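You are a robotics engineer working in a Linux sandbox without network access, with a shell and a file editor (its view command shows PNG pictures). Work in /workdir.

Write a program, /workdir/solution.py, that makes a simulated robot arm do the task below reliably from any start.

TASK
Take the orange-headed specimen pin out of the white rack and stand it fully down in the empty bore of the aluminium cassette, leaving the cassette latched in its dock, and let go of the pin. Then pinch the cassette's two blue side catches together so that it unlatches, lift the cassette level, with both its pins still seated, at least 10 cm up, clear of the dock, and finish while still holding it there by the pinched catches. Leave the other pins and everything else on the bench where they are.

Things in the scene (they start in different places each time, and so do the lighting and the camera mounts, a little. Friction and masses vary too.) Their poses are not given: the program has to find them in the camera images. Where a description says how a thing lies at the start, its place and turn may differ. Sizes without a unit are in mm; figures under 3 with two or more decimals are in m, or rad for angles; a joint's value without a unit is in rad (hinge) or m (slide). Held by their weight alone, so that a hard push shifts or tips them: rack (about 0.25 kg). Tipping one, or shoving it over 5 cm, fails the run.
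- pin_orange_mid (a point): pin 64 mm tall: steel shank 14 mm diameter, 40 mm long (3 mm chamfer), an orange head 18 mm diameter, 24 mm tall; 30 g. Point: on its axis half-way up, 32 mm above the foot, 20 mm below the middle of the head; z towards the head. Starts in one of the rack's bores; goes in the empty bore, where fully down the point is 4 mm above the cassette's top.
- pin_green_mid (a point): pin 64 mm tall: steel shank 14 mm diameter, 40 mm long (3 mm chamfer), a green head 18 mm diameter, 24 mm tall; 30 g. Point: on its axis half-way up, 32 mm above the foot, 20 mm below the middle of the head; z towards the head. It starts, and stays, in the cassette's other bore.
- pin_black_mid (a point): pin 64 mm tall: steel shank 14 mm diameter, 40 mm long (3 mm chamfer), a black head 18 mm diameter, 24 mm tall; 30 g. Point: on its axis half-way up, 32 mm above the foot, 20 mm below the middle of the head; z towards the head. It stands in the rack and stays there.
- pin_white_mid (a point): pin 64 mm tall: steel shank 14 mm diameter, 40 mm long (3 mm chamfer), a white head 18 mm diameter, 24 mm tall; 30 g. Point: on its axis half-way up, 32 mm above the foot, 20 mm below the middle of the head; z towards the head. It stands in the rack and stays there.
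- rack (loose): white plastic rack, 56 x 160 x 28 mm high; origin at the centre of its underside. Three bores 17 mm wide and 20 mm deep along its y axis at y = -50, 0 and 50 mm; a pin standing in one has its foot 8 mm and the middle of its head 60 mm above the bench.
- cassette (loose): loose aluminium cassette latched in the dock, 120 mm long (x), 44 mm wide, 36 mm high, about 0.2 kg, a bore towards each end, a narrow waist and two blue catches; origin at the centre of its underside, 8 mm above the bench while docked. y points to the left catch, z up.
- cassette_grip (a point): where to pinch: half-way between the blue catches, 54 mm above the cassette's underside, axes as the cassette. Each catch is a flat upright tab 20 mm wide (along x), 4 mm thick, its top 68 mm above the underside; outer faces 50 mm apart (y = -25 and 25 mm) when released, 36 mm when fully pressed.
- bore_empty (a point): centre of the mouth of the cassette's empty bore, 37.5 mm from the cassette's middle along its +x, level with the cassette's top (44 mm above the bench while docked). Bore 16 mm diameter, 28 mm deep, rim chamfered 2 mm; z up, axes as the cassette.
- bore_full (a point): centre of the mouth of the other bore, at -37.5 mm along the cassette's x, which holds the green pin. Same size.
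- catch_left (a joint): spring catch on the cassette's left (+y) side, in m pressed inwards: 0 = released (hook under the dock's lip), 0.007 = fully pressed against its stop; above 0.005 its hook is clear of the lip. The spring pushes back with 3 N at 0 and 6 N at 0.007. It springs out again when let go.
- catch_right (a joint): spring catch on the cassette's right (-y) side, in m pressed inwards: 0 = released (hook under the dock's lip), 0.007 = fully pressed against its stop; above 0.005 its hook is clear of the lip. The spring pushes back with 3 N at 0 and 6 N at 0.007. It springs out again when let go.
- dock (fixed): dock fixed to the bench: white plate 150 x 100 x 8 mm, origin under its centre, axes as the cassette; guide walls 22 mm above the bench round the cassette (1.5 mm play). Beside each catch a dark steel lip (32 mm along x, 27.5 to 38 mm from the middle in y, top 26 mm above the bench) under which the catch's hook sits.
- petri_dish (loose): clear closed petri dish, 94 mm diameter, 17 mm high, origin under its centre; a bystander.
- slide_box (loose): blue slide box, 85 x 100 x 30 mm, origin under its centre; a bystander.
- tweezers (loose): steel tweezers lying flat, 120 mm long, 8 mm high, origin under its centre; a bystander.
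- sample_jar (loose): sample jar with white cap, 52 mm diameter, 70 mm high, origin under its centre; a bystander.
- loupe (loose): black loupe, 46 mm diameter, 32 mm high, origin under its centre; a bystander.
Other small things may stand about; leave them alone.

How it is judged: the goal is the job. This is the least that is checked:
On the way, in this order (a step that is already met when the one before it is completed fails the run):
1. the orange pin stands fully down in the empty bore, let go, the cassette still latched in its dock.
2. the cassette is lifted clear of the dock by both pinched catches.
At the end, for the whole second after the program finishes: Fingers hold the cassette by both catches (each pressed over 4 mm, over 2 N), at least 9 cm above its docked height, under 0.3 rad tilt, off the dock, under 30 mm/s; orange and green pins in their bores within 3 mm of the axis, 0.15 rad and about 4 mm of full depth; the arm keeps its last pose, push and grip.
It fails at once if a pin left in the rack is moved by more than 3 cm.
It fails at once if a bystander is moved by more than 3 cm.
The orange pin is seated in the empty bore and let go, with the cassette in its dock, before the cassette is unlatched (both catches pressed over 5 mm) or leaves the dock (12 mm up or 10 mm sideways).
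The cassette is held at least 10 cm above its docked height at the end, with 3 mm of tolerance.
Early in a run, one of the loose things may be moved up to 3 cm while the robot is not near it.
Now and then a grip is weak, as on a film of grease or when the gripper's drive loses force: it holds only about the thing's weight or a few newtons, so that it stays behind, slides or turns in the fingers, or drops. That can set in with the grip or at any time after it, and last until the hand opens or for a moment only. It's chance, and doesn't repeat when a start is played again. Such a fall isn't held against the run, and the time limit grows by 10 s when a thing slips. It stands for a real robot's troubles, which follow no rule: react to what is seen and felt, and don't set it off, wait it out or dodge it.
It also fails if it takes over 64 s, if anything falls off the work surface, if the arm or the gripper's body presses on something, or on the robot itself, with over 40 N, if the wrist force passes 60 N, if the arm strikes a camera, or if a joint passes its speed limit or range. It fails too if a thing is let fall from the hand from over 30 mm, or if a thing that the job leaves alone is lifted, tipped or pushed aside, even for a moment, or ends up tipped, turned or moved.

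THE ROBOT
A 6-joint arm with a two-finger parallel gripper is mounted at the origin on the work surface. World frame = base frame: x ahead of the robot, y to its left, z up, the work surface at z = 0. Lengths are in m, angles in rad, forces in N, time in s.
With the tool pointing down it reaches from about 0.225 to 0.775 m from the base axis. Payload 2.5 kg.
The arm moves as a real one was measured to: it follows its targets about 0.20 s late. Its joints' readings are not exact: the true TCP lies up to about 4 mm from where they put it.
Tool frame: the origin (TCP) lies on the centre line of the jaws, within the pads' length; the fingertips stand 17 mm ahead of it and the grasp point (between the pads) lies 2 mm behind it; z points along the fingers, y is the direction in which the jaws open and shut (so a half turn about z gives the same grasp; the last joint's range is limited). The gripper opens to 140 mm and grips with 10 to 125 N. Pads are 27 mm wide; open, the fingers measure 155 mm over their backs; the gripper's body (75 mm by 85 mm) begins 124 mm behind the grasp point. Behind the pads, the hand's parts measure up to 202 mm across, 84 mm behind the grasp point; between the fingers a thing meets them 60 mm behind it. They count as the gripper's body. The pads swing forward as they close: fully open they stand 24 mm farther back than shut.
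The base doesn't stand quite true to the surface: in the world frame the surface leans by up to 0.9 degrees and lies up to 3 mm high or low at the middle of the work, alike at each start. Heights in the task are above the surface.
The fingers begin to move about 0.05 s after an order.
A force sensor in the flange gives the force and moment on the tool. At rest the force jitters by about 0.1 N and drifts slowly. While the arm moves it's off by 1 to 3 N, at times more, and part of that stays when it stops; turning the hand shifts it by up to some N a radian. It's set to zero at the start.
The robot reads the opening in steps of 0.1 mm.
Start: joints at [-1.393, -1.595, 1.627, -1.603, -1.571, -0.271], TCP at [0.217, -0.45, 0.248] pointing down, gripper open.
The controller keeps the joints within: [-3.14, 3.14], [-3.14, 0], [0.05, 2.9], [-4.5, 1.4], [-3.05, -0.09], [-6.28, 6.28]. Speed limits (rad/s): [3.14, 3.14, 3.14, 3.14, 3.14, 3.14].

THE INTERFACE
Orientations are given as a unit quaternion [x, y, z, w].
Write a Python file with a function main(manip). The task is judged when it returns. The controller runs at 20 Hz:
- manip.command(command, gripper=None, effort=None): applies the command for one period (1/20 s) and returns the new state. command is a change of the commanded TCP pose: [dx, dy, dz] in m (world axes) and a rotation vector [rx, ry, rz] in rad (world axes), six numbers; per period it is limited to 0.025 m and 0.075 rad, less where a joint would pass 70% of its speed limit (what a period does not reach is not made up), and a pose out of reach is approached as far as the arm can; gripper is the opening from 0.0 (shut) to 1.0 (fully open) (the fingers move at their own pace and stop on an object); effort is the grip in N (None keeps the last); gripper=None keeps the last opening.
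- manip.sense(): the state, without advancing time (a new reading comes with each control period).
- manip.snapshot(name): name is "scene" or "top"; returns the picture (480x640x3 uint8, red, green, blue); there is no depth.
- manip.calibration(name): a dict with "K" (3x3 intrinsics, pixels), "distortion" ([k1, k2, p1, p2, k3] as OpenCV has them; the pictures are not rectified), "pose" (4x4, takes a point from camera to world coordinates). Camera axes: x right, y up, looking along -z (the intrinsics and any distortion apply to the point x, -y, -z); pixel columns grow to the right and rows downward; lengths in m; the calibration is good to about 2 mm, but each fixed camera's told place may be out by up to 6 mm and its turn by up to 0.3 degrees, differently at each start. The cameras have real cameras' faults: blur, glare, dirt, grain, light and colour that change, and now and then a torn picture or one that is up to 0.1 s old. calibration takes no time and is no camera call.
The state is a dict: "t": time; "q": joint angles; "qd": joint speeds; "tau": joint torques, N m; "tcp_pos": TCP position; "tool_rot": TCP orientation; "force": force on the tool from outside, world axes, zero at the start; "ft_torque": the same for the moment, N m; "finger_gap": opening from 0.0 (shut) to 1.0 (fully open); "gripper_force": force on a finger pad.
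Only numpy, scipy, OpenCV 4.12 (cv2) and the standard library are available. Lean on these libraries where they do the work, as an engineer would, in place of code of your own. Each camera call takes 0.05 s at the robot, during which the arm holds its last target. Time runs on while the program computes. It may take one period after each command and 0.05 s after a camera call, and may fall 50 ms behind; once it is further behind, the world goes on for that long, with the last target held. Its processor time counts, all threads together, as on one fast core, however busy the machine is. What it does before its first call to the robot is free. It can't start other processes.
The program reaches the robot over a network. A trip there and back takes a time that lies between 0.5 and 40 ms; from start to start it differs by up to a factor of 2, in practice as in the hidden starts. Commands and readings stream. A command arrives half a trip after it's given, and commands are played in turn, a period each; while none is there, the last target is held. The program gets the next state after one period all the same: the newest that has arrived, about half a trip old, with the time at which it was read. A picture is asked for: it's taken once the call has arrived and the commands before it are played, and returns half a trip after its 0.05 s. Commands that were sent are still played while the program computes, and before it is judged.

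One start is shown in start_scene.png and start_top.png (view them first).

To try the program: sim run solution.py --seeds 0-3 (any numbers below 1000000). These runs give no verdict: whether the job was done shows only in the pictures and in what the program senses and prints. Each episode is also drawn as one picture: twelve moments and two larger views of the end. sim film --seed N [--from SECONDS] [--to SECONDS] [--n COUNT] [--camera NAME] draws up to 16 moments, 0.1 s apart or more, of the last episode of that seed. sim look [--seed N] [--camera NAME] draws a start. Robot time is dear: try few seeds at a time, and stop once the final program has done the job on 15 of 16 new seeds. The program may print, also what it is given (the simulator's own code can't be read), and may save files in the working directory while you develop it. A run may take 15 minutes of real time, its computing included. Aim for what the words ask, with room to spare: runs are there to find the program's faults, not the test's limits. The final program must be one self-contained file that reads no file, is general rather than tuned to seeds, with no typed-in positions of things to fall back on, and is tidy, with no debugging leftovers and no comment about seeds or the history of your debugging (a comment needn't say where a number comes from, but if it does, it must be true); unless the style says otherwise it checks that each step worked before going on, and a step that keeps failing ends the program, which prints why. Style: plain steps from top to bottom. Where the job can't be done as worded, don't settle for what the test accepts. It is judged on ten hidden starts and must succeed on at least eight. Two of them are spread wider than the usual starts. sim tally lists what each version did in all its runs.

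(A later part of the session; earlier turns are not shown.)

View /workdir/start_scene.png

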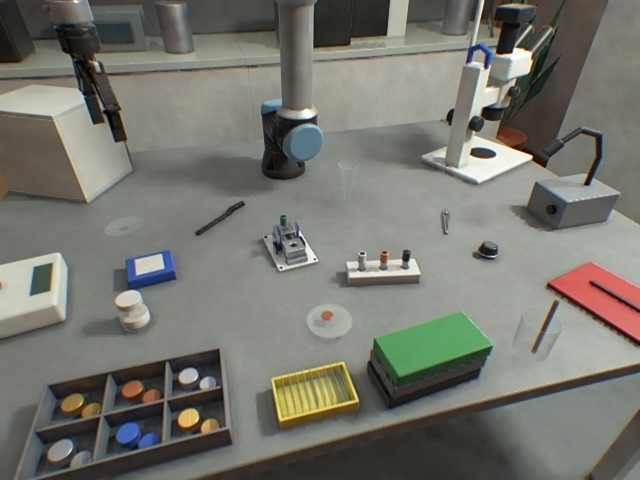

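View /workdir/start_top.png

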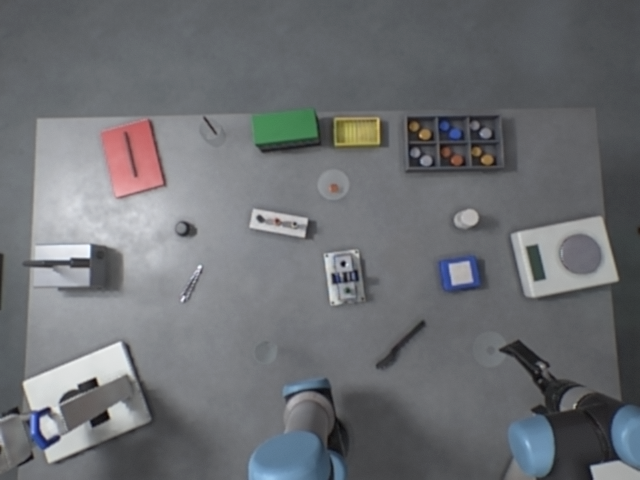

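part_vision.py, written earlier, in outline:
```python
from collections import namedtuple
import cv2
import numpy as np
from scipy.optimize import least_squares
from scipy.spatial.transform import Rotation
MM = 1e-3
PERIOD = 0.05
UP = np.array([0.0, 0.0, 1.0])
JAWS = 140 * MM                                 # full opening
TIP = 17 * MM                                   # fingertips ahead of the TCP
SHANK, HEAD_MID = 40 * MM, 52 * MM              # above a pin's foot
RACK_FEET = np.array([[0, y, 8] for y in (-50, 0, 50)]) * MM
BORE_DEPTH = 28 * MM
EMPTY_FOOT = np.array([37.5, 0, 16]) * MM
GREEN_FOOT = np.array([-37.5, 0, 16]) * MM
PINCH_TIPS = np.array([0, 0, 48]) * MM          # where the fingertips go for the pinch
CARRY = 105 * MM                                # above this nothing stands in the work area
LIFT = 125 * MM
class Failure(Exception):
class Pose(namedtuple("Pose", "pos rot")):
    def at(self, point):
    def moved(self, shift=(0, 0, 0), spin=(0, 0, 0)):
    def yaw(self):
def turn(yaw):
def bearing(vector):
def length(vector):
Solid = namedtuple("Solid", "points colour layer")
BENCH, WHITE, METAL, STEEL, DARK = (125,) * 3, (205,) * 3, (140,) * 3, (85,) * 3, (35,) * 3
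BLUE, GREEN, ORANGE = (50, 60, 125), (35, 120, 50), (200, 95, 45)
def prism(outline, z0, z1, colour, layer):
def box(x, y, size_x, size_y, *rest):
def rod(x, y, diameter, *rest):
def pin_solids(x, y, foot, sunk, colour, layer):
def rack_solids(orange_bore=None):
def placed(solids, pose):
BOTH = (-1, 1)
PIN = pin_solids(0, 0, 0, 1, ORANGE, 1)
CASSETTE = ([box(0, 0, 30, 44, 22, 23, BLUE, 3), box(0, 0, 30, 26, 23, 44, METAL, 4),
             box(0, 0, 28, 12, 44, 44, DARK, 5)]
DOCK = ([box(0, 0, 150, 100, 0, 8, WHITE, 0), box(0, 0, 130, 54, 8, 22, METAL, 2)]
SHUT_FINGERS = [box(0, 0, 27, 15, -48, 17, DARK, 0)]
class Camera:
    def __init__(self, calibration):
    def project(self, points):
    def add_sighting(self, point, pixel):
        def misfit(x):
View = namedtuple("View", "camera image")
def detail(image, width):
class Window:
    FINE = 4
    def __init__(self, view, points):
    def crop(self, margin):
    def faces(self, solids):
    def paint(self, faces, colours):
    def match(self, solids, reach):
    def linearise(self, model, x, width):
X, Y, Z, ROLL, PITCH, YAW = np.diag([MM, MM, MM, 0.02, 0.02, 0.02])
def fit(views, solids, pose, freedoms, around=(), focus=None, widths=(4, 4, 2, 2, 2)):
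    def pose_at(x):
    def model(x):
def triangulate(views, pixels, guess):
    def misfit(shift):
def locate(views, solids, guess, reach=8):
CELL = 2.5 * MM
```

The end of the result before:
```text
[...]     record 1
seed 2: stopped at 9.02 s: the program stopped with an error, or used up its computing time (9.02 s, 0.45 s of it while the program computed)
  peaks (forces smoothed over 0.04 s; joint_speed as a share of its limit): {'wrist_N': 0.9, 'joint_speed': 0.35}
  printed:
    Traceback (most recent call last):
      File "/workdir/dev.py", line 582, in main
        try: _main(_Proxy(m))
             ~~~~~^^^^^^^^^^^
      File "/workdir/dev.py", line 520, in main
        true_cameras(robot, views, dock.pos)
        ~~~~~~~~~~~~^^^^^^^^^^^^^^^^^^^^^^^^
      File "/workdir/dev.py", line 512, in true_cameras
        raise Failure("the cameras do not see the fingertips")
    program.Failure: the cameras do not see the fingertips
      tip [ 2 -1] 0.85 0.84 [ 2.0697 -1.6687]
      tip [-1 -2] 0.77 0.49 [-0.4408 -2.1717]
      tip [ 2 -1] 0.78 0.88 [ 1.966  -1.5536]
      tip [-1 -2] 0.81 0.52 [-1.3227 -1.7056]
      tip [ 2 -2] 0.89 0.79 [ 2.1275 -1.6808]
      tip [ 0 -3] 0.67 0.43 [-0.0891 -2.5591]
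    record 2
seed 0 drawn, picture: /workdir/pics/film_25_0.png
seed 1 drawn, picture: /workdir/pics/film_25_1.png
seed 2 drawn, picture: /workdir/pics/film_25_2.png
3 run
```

```bash
cd /workdir; cat > lg.py <<'E'
import pickle,sys,numpy as np
np.set_printoptions(precision=1,suppress=True,linewidth=200,floatmode='fixed')
R=pickle.load(open('data/r%03d.pk'%int(sys.argv[1]),'rb'));L=R['log']
print([(m[0],round(L[m[1]-1]['t'],1)) for m in R['marks']])
a,b=map(float,sys.argv[2:4]);st=int(sys.argv[4]) if len(sys.argv)>4 else 1
S=[l for l in L if a<=l['t']<=b];f0=np.mean([l['force'] for l in S[:3]],0)
for l in S[::st]: print('%.2f'%l['t'],l['tcp_pos']*1e3,(l['cmd']-l['tcp_pos'])*1e3,'F',l['force']-f0,'gap %.1f gf %.1f'%(l['finger_gap']*140,l['gripper_force']),l['g'] if l['g'] is not None else '',l['e'] or '')
E
cat > sh.py <<'E'
import pickle,sys
from part_vision import *
T=[]
for k in sys.argv[1:]:
    R=pickle.load(open('data/r%03d.pk'%int(k),'rb'));S=R['shots']
    for i in range(8,len(S),4):
        n,_,s=S[i];im=np.mean([x[1] for x in S[i:i+4]],0).astype(np.uint8)
        u=Camera(R[n]).project(s['tcp_pos']+Rotation.from_quat(s['tool_rot']).apply([0,0,.025]))
        T.append(cv2.resize(cv2.getRectSubPix(im,(64,64),tuple(u)),(320,320),interpolation=cv2.INTER_CUBIC)[...,::-1])
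T+=[T[0]*0]*(-len(T)%6)
cv2.imwrite('z.png',np.vstack([np.hstack(T[i:i+6]) for i in range(0,len(T),6)]))
E
python3 sh.py 3 1 2; python3 lg.py 3 12.2 14.8;python3 lg.py 3 18.5 22.8 2; python3 lg.py 3 26.8 32 2
```

View /workdir/z.png

View /workdir/pics/film_25_0.png

```text
[('grip', 12.8), ('lifted', 14.5), ('inspect', 16.5), ('insert', 18.6), ('pinch', 26.1), ('end', 30.5)]
12.22 [ 473.9 -141.7  102.8] [ -0.4   0.4 -32.3] F [ 0.0 -0.5  0.8] gap 39.9 gf 0.0  
12.27 [ 473.9 -141.6   95.7] [ -0.4   0.4 -29.6] F [-0.4  0.3 -0.3] gap 39.9 gf 0.0  
12.32 [ 473.9 -141.6   88.4] [ -0.3   0.3 -24.0] F [ 0.4  0.2 -0.5] gap 39.9 gf 0.0  
12.37 [ 473.8 -141.5   81.7] [ -0.2   0.2 -17.3] F [ 0.2  0.2 -1.1] gap 39.9 gf 0.0  
12.42 [ 473.6 -141.4   76.1] [ -0.1   0.1 -11.6] F [-0.7  0.6 -1.1] gap 39.9 gf 0.0  
12.47 [ 473.5 -141.3   71.9] [ 0.0  0.0 -7.4] F [-0.2  0.6 -0.5] gap 39.9 gf 0.0  
12.52 [ 473.5 -141.2   69.2] [ 0.0  0.0 -4.7] F [ 0.3  0.4 -0.8] gap 39.9 gf 0.0  
12.57 [ 473.5 -141.3   67.4] [-0.0  0.0 -3.0] F [ 0.2  0.6 -0.4] gap 39.9 gf 0.0  
12.62 [ 473.5 -141.2   66.2] [ 0.0 -0.0 -1.8] F [ 0.1  0.1 -0.0] gap 39.9 gf 0.0  
12.67 [ 473.5 -141.2   65.5] [ 0.0 -0.0 -1.1] F [-0.1 -0.2 -0.3] gap 39.9 gf 0.0  
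12.72 [ 473.5 -141.2   65.1] [ 0.0 -0.0 -0.7] F [ 0.0 -0.0 -0.3] gap 39.9 gf 0.0  
12.77 [ 473.5 -141.2   64.8] [ 0.0 -0.0 -0.4] F [0.2 0.0 0.0] gap 39.9 gf 0.0  
12.82 [ 473.5 -141.2   64.7] [ 0.0 -0.0 -0.2] F [ 0.2  0.0 -0.2] gap 39.9 gf 0.0  
12.87 [ 473.5 -141.2   64.6] [ 0.0 -0.0 -0.1] F [ 0.2 -0.0  0.0] gap 39.9 gf 0.0  
12.92 [ 473.5 -141.2   64.5] [-0.0 -0.0 -0.1] F [ 0.2 -0.1 -0.1] gap 39.9 gf 0.0  
12.97 [ 473.5 -141.2   64.5] [ 0.0 -0.0 -0.1] F [ 0.3 -0.2  0.2] gap 39.9 gf 0.0  
13.02 [ 473.5 -141.2   64.5] [-0.0 -0.0 -0.0] F [ 0.5 -0.0  0.1] gap 39.9 gf 0.0 0.0 10
13.07 [ 473.5 -141.2   64.5] [-0.0 -0.0 -0.0] F [ 0.5 -0.0  0.0] gap 37.7 gf 0.0  
13.12 [ 473.5 -141.2   64.5] [-0.0 -0.0 -0.0] F [ 0.4 -0.1 -0.0] gap 25.9 gf 0.0  
13.17 [ 473.5 -141.2   64.5] [-0.0  0.0 -0.0] F [0.2 0.1 1.0] gap 17.0 gf 13.9  
13.22 [ 473.6 -141.2   64.5] [-0.0  0.0 -0.0] F [0.3 0.0 0.5] gap 17.0 gf 13.9  
13.27 [ 473.6 -141.2   64.5] [-0.0 -0.0 -0.0] F [0.4 0.1 0.4] gap 17.0 gf 13.9  
13.32 [ 473.6 -141.2   64.5] [-0.0  0.0 -0.0] F [ 0.5 -0.1  0.4] gap 17.0 gf 13.9  
13.37 [ 473.6 -141.2   64.5] [-0.0  0.0 -0.0] F [0.3 0.1 0.5] gap 17.0 gf 13.9  
13.42 [ 473.6 -141.2   64.5] [-0.0  0.0 -0.0] F [0.3 0.0 0.4] gap 17.0 gf 13.9  
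13.47 [ 473.6 -141.2   64.5] [-0.1  0.0 -0.0] F [0.2 0.1 1.6] gap 16.5 gf 21.5 0.0 20
13.52 [ 473.6 -141.2   64.5] [-0.1  0.0 -0.1] F [0.2 0.2 1.2] gap 16.5 gf 21.5  
13.57 [ 473.6 -141.2   64.5] [-0.1  0.0 -0.1] F [0.0 0.1 1.0] gap 16.5 gf 21.5  
13.62 [ 473.6 -141.2   64.5] [-0.1  0.0 -0.1] F [0.2 0.1 1.1] gap 16.5 gf 21.5  
13.67 [ 473.6 -141.2   64.5] [-0.1  0.0 -0.1] F [0.3 0.1 0.9] gap 16.5 gf 21.5  
13.72 [ 473.6 -141.2   64.5] [-0.1  0.0 -0.1] F [0.1 0.1 1.0] gap 16.5 gf 21.5  
13.77 [ 473.6 -141.2   64.5] [-0.1  0.0 -0.1] F [0.1 0.1 1.1] gap 16.5 gf 21.5  
13.82 [ 473.6 -141.3   64.5] [-0.1  0.0 -0.1] F [0.3 0.0 1.0] gap 16.5 gf 21.5  
13.87 [ 473.6 -141.2   64.5] [-0.1  0.0 -0.1] F [0.1 0.1 1.1] gap 16.5 gf 21.5  
13.92 [ 473.6 -141.2   64.5] [-0.1  0.0  1.6] F [0.0 0.1 1.0] gap 16.5 gf 21.5  
13.97 [ 473.6 -141.2   64.5] [-0.1  0.0  6.3] F [ 0.2 -0.0  0.6] gap 16.5 gf 21.5  
14.02 [ 473.5 -141.2   64.7] [ 0.1 -0.0 13.2] F [ 0.2 -0.1 -0.7] gap 16.5 gf 21.4  
14.07 [ 473.4 -141.1   65.8] [ 0.1 -0.1 21.2] F [ 0.1  0.3 -1.2] gap 16.5 gf 21.4  
14.12 [ 473.3 -141.1   68.3] [ 0.2 -0.1 29.1] F [ 0.2 -0.2 -1.6] gap 16.5 gf 21.4  
14.17 [ 473.3 -141.1   72.6] [ 0.2 -0.1 36.1] F [ 0.0  0.3 -1.4] gap 16.5 gf 21.4  
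14.22 [ 473.4 -141.2   78.6] [ 0.1 -0.1 41.6] F [ 0.3 -0.3 -2.2] gap 16.5 gf 21.4  
14.27 [ 473.5 -141.3   86.2] [-0.0  0.0 45.2] F [-0.2 -1.0 -2.2] gap 16.5 gf 21.4  
14.32 [ 473.7 -141.3   95.2] [-0.2  0.1 46.7] F [-0.2 -0.0 -1.2] gap 16.5 gf 21.4  
14.37 [ 473.9 -141.4  105.0] [-0.3  0.2 45.9] F [-0.2 -0.1 -1.4] gap 16.5 gf 21.4  
14.42 [ 474.0 -141.5  115.2] [-0.5  0.3 42.9] F [ 0.4 -0.2 -1.3] gap 16.5 gf 21.4  
14.47 [ 474.1 -141.6  125.4] [-0.6  0.4 37.3] F [ 0.5 -0.1 -0.2] gap 16.5 gf 21.4  
14.52 [ 474.2 -141.6  135.0] [-0.6  0.4 29.4] F [ 0.3  0.5 -0.1] gap 16.5 gf 21.4  
14.57 [ 474.2 -141.6  143.6] [-0.4  1.7 20.9] F [ 0.3 -0.7  0.2] gap 16.5 gf 21.4  
14.62 [ 474.1 -141.6  150.5] [ 0.3  5.6 14.0] F [-0.1 -0.6 -0.1] gap 16.5 gf 21.4  
14.67 [ 474.1 -141.3  155.5] [ 1.5 11.6  8.9] F [ 0.0 -0.5  0.0] gap 16.5 gf 21.4  
14.72 [ 474.1 -140.3  158.8] [ 3.1 19.1  5.6] F [-0.3 -1.3 -0.4] gap 16.5 gf 21.4  
14.77 [ 474.4 -138.0  160.9] [ 4.7 27.2  3.5] F [ 0.0 -0.9  0.0] gap 16.5 gf 21.4  
[('grip', 12.8), ('lifted', 14.5), ('inspect', 16.5), ('insert', 18.6), ('pinch', 26.1), ('end', 30.5)]
18.52 [525.2 144.1 103.5] [ 0.0  0.0 -0.1] F [ 0.1 -0.1 -0.1] gap 16.5 gf 21.4  
18.62 [525.2 144.1 103.5] [ 0.0  0.0 -0.4] F [-0.1 -0.0  0.0] gap 16.5 gf 21.4  
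18.72 [525.3 144.1 103.4] [ 0.0  0.0 -1.1] F [-0.0  0.0  0.0] gap 16.5 gf 21.4  
18.82 [525.3 144.1 103.0] [ 0.0  0.0 -1.5] F [-0.1  0.5 -0.1] gap 16.5 gf 21.4  
18.92 [525.3 144.1 102.4] [ 0.0  0.0 -1.7] F [ 0.3  0.1 -0.2] gap 16.5 gf 21.4  
19.02 [525.2 144.1 101.6] [ 0.0  0.0 -1.7] F [ 0.2 -0.2 -0.3] gap 16.5 gf 21.4  
19.12 [525.2 144.1 100.8] [ 0.0 -0.0 -1.8] F [0.2 0.2 0.1] gap 16.5 gf 21.4  
19.22 [525.2 144.1 100.1] [ 0.0  0.0 -1.8] F [ 0.1  0.6 -0.0] gap 16.5 gf 21.4  
19.32 [525.2 144.1  99.3] [ 0.0  0.0 -1.8] F [-0.1  0.3 -0.4] gap 16.5 gf 21.4  
19.42 [525.2 144.1  98.5] [ 0.0  0.0 -1.8] F [-0.0  0.2 -0.3] gap 16.5 gf 21.4  
19.52 [525.2 144.1  97.7] [ 0.0  0.0 -1.8] F [ 0.1  0.4 -0.0] gap 16.5 gf 21.4  
19.62 [525.3 144.1  96.9] [ 0.0  0.0 -1.8] F [ 0.4  0.7 -0.0] gap 16.5 gf 21.4  
19.72 [525.3 144.1  96.1] [ 0.0  0.0 -1.8] F [-0.1  0.1  0.6] gap 16.5 gf 21.4  
19.82 [525.3 144.1  95.3] [-0.0  0.1 -1.8] F [-0.1 -0.3  0.7] gap 16.5 gf 21.5  
19.92 [525.3 144.1  94.5] [-0.0  0.1 -1.8] F [ 0.2 -0.2  0.1] gap 16.5 gf 21.4  
20.02 [525.3 144.1  93.7] [-0.0  0.1 -1.8] F [ 0.1  0.1 -0.1] gap 16.5 gf 21.4  
20.12 [525.3 144.1  92.9] [-0.0  0.1 -1.8] F [0.0 0.1 0.1] gap 16.5 gf 21.4  
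20.22 [525.3 144.1  92.1] [-0.0  0.1 -1.8] F [-0.1 -0.0  0.1] gap 16.5 gf 21.4  
20.32 [525.3 144.1  91.3] [-0.0  0.1 -1.8] F [ 0.2 -0.1  0.1] gap 16.5 gf 21.4  
20.42 [525.3 144.1  90.5] [-0.0  0.1 -1.8] F [ 0.2 -0.2 -0.0] gap 16.5 gf 21.4  
20.52 [525.3 144.1  89.7] [-0.0  0.1 -2.2] F [ 0.2 -0.3 -0.1] gap 16.5 gf 21.4  
20.62 [525.3 144.1  88.9] [-0.0  0.1 -3.4] F [ 0.5 -0.1 -0.2] gap 16.5 gf 21.4  
20.72 [525.3 144.1  87.5] [-0.0  0.1 -4.1] F [ 0.2 -0.1 -0.3] gap 16.5 gf 21.4  
20.82 [525.3 144.1  85.8] [-0.0  0.1 -4.3] F [-0.1 -0.1  0.0] gap 16.5 gf 21.4  
20.92 [525.3 144.1  83.9] [-0.0  0.1 -4.5] F [-0.4 -0.1 -0.5] gap 16.5 gf 21.4  
21.02 [525.3 144.1  82.0] [-0.0  0.1 -4.5] F [-0.1  0.1  0.1] gap 16.5 gf 21.4  
21.12 [525.3 144.1  80.0] [-0.0  0.1 -4.5] F [ 0.2  0.1 -0.2] gap 16.5 gf 21.4  
21.22 [525.3 144.1  78.0] [-0.0  0.1 -3.0] F [ 0.5 -0.2  0.4] gap 16.5 gf 21.4  
21.32 [525.2 144.1  76.4] [ 0.0  0.1 -1.9] F [-0.3  0.5 -0.4] gap 16.5 gf 21.4  
21.42 [525.2 144.1  75.4] [ 0.0  0.1 -1.4] F [0.0 0.3 0.2] gap 16.5 gf 21.4  
21.52 [525.2 144.1  74.7] [ 0.0  0.1 -1.2] F [-0.1  0.1 -0.0] gap 16.5 gf 21.4  
21.62 [525.3 144.1  74.1] [ 0.0  0.1 -1.2] F [ 0.1  0.2 -0.3] gap 16.5 gf 21.4  
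21.72 [525.2 144.1  73.6] [ 0.0  0.1 -1.1] F [ 0.2  0.1 -0.2] gap 16.5 gf 21.4  
21.82 [525.3 144.1  73.1] [ 0.0  0.1 -1.1] F [ 0.4  0.4 -0.1] gap 16.5 gf 21.4  
21.92 [525.3 144.1  72.6] [ 0.0  0.1 -1.1] F [0.0 0.1 0.3] gap 16.5 gf 21.4  
22.02 [525.3 144.1  72.1] [ 0.0  0.1 -1.1] F [ 0.1  0.2 -0.1] gap 16.5 gf 21.4  
22.12 [525.3 144.1  71.6] [ 0.0  0.1 -1.1] F [ 0.1 -0.1 -0.0] gap 16.5 gf 21.4  
22.22 [525.2 144.1  71.1] [ 0.0  0.1 -1.1] F [ 0.0  0.0 -0.1] gap 16.5 gf 21.4  
22.32 [525.2 144.1  70.6] [ 0.0  0.1 -1.1] F [-0.0  0.3  0.1] gap 16.5 gf 21.4  
22.42 [525.3 144.1  70.1] [-0.0  0.1 -1.1] F [-0.5  0.1  3.0] gap 16.5 gf 21.7  
22.52 [525.5 144.1  70.0] [-0.1  0.0  0.4] F [-2.3  0.1  8.8] gap 16.5 gf 22.3  
22.62 [525.6 144.0  70.0] [-0.2  0.0  0.3] F [-2.0 -0.3  7.5] gap 16.5 gf 22.3  
[('grip', 12.8), ('lifted', 14.5), ('inspect', 16.5), ('insert', 18.6), ('pinch', 26.1), ('end', 30.5)]
26.82 [497.1 168.3  62.9] [-0.9  0.3 -1.4] F [-1.0 -0.3  1.2] gap 29.4 gf 48.5  
26.92 [497.0 168.3  62.9] [-1.4  0.1 -1.4] F [ 1.1  0.4 -1.1] gap 29.4 gf 48.2  
27.02 [496.9 168.2  62.9] [-1.7 -0.1 -1.4] F [ 4.3  1.4 -3.5] gap 29.4 gf 48.2  
27.12 [496.7 168.2  62.9] [-1.9 -0.2 -1.5] F [ 8.1  3.0 -7.2] gap 29.2 gf 48.3  
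27.22 [496.5 168.1  63.0] [-1.8 -0.2 -1.2] F [11.2  4.3 -9.8] gap 29.1 gf 48.4  
27.32 [496.4 168.0  63.0] [-1.6 -0.1  0.7] F [ 13.8   5.3 -12.8] gap 29.1 gf 48.5  
27.42 [496.0 168.0  63.3] [-1.2 -0.0  4.1] F [ 13.9   5.2 -20.8] gap 28.8 gf 48.7  
27.52 [494.8 167.9  64.0] [0.0 0.0 8.6] F [ 12.1   5.4 -31.9] gap 28.3 gf 48.9  
27.62 [494.6 167.8  67.1] [ 0.1  0.1 12.1] F [ 12.1   5.0 -31.9] gap 28.3 gf 48.9  
27.72 [494.6 167.8  71.8] [ 0.1  0.1 15.0] F [ 12.0   4.9 -32.4] gap 28.3 gf 48.9  
27.82 [494.7 167.8  77.9] [ 0.1  0.1 17.5] F [ 12.1   5.0 -31.9] gap 28.3 gf 49.0  
27.92 [494.6 167.9  85.1] [ 0.2  0.0 19.4] F [ 11.8   4.5 -32.1] gap 28.3 gf 49.0  
28.02 [494.6 167.9  93.3] [ 0.1  0.0 20.9] F [ 11.9   5.4 -31.9] gap 28.3 gf 49.0  
28.12 [494.7 167.9 102.1] [ 0.1  0.0 21.8] F [ 11.2   5.3 -31.7] gap 28.3 gf 49.0  
28.22 [494.7 167.9 111.5] [ 0.1  0.0 22.3] F [ 10.8   5.6 -31.8] gap 28.3 gf 49.0  
28.32 [494.7 167.9 121.2] [ 0.0  0.0 22.3] F [ 11.1   5.5 -31.7] gap 28.3 gf 49.0  
28.42 [494.7 167.9 130.9] [ 0.0  0.0 21.7] F [ 10.5   5.0 -31.1] gap 28.3 gf 49.0  
28.52 [494.8 167.9 140.4] [ 0.0  0.0 20.7] F [ 10.8   4.1 -32.0] gap 28.3 gf 49.0  
28.62 [494.8 167.9 149.6] [ 0.0  0.0 19.1] F [ 11.6   5.2 -31.9] gap 28.3 gf 49.0  
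28.72 [494.8 167.9 158.2] [ 0.0  0.0 17.1] F [ 11.8   5.6 -31.8] gap 28.3 gf 49.0  
28.82 [494.7 167.9 166.0] [ 0.0  0.0 14.6] F [ 11.1   4.6 -32.1] gap 28.3 gf 49.0  
28.92 [494.7 167.9 172.7] [ 0.0  0.0 11.6] F [ 11.5   5.0 -31.7] gap 28.3 gf 49.0  
29.02 [494.7 167.9 178.2] [0.1 0.0 8.1] F [ 11.8   5.4 -31.0] gap 28.3 gf 49.0  
29.12 [494.7 167.9 182.2] [0.1 0.0 4.3] F [ 11.8   5.0 -31.2] gap 28.3 gf 49.0  
29.22 [494.7 167.9 184.5] [0.1 0.0 1.9] F [ 11.6   4.8 -31.8] gap 28.3 gf 49.0  
29.32 [494.6 167.9 185.6] [0.1 0.0 0.9] F [ 11.4   5.0 -31.5] gap 28.3 gf 49.0  
29.42 [494.6 167.9 186.0] [0.2 0.0 0.5] F [ 11.6   5.0 -31.6] gap 28.3 gf 49.0  
29.52 [494.6 167.9 186.1] [0.2 0.0 0.4] F [ 11.3   5.3 -31.8] gap 28.3 gf 49.0  
29.62 [494.6 167.9 186.2] [0.2 0.0 0.3] F [ 11.2   5.2 -32.0] gap 28.3 gf 49.0  
29.72 [494.6 167.9 186.2] [0.2 0.0 0.3] F [ 11.4   5.0 -32.0] gap 28.3 gf 49.0  
29.82 [494.6 167.9 186.2] [0.2 0.0 0.3] F [ 11.4   5.3 -31.9] gap 28.3 gf 49.0  
29.92 [494.6 167.9 186.2] [0.3 0.0 0.5] F [ 11.4   5.2 -32.0] gap 28.3 gf 49.0  
30.02 [494.7 167.9 186.3] [0.3 0.0 0.4] F [ 11.4   5.2 -32.0] gap 28.3 gf 49.0  
30.12 [494.7 167.9 186.4] [0.2 0.0 0.3] F [ 11.6   5.0 -31.9] gap 28.3 gf 49.0  
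30.22 [494.8 167.9 186.5] [0.2 0.0 0.3] F [ 11.5   4.9 -31.7] gap 28.3 gf 49.0  
30.32 [494.8 167.9 186.5] [0.2 0.0 0.3] F [ 11.5   5.1 -31.8] gap 28.3 gf 49.0  
30.42 [494.8 167.9 186.5] [0.2 0.0 0.3] F [ 11.6   5.1 -31.9] gap 28.3 gf 49.0
```

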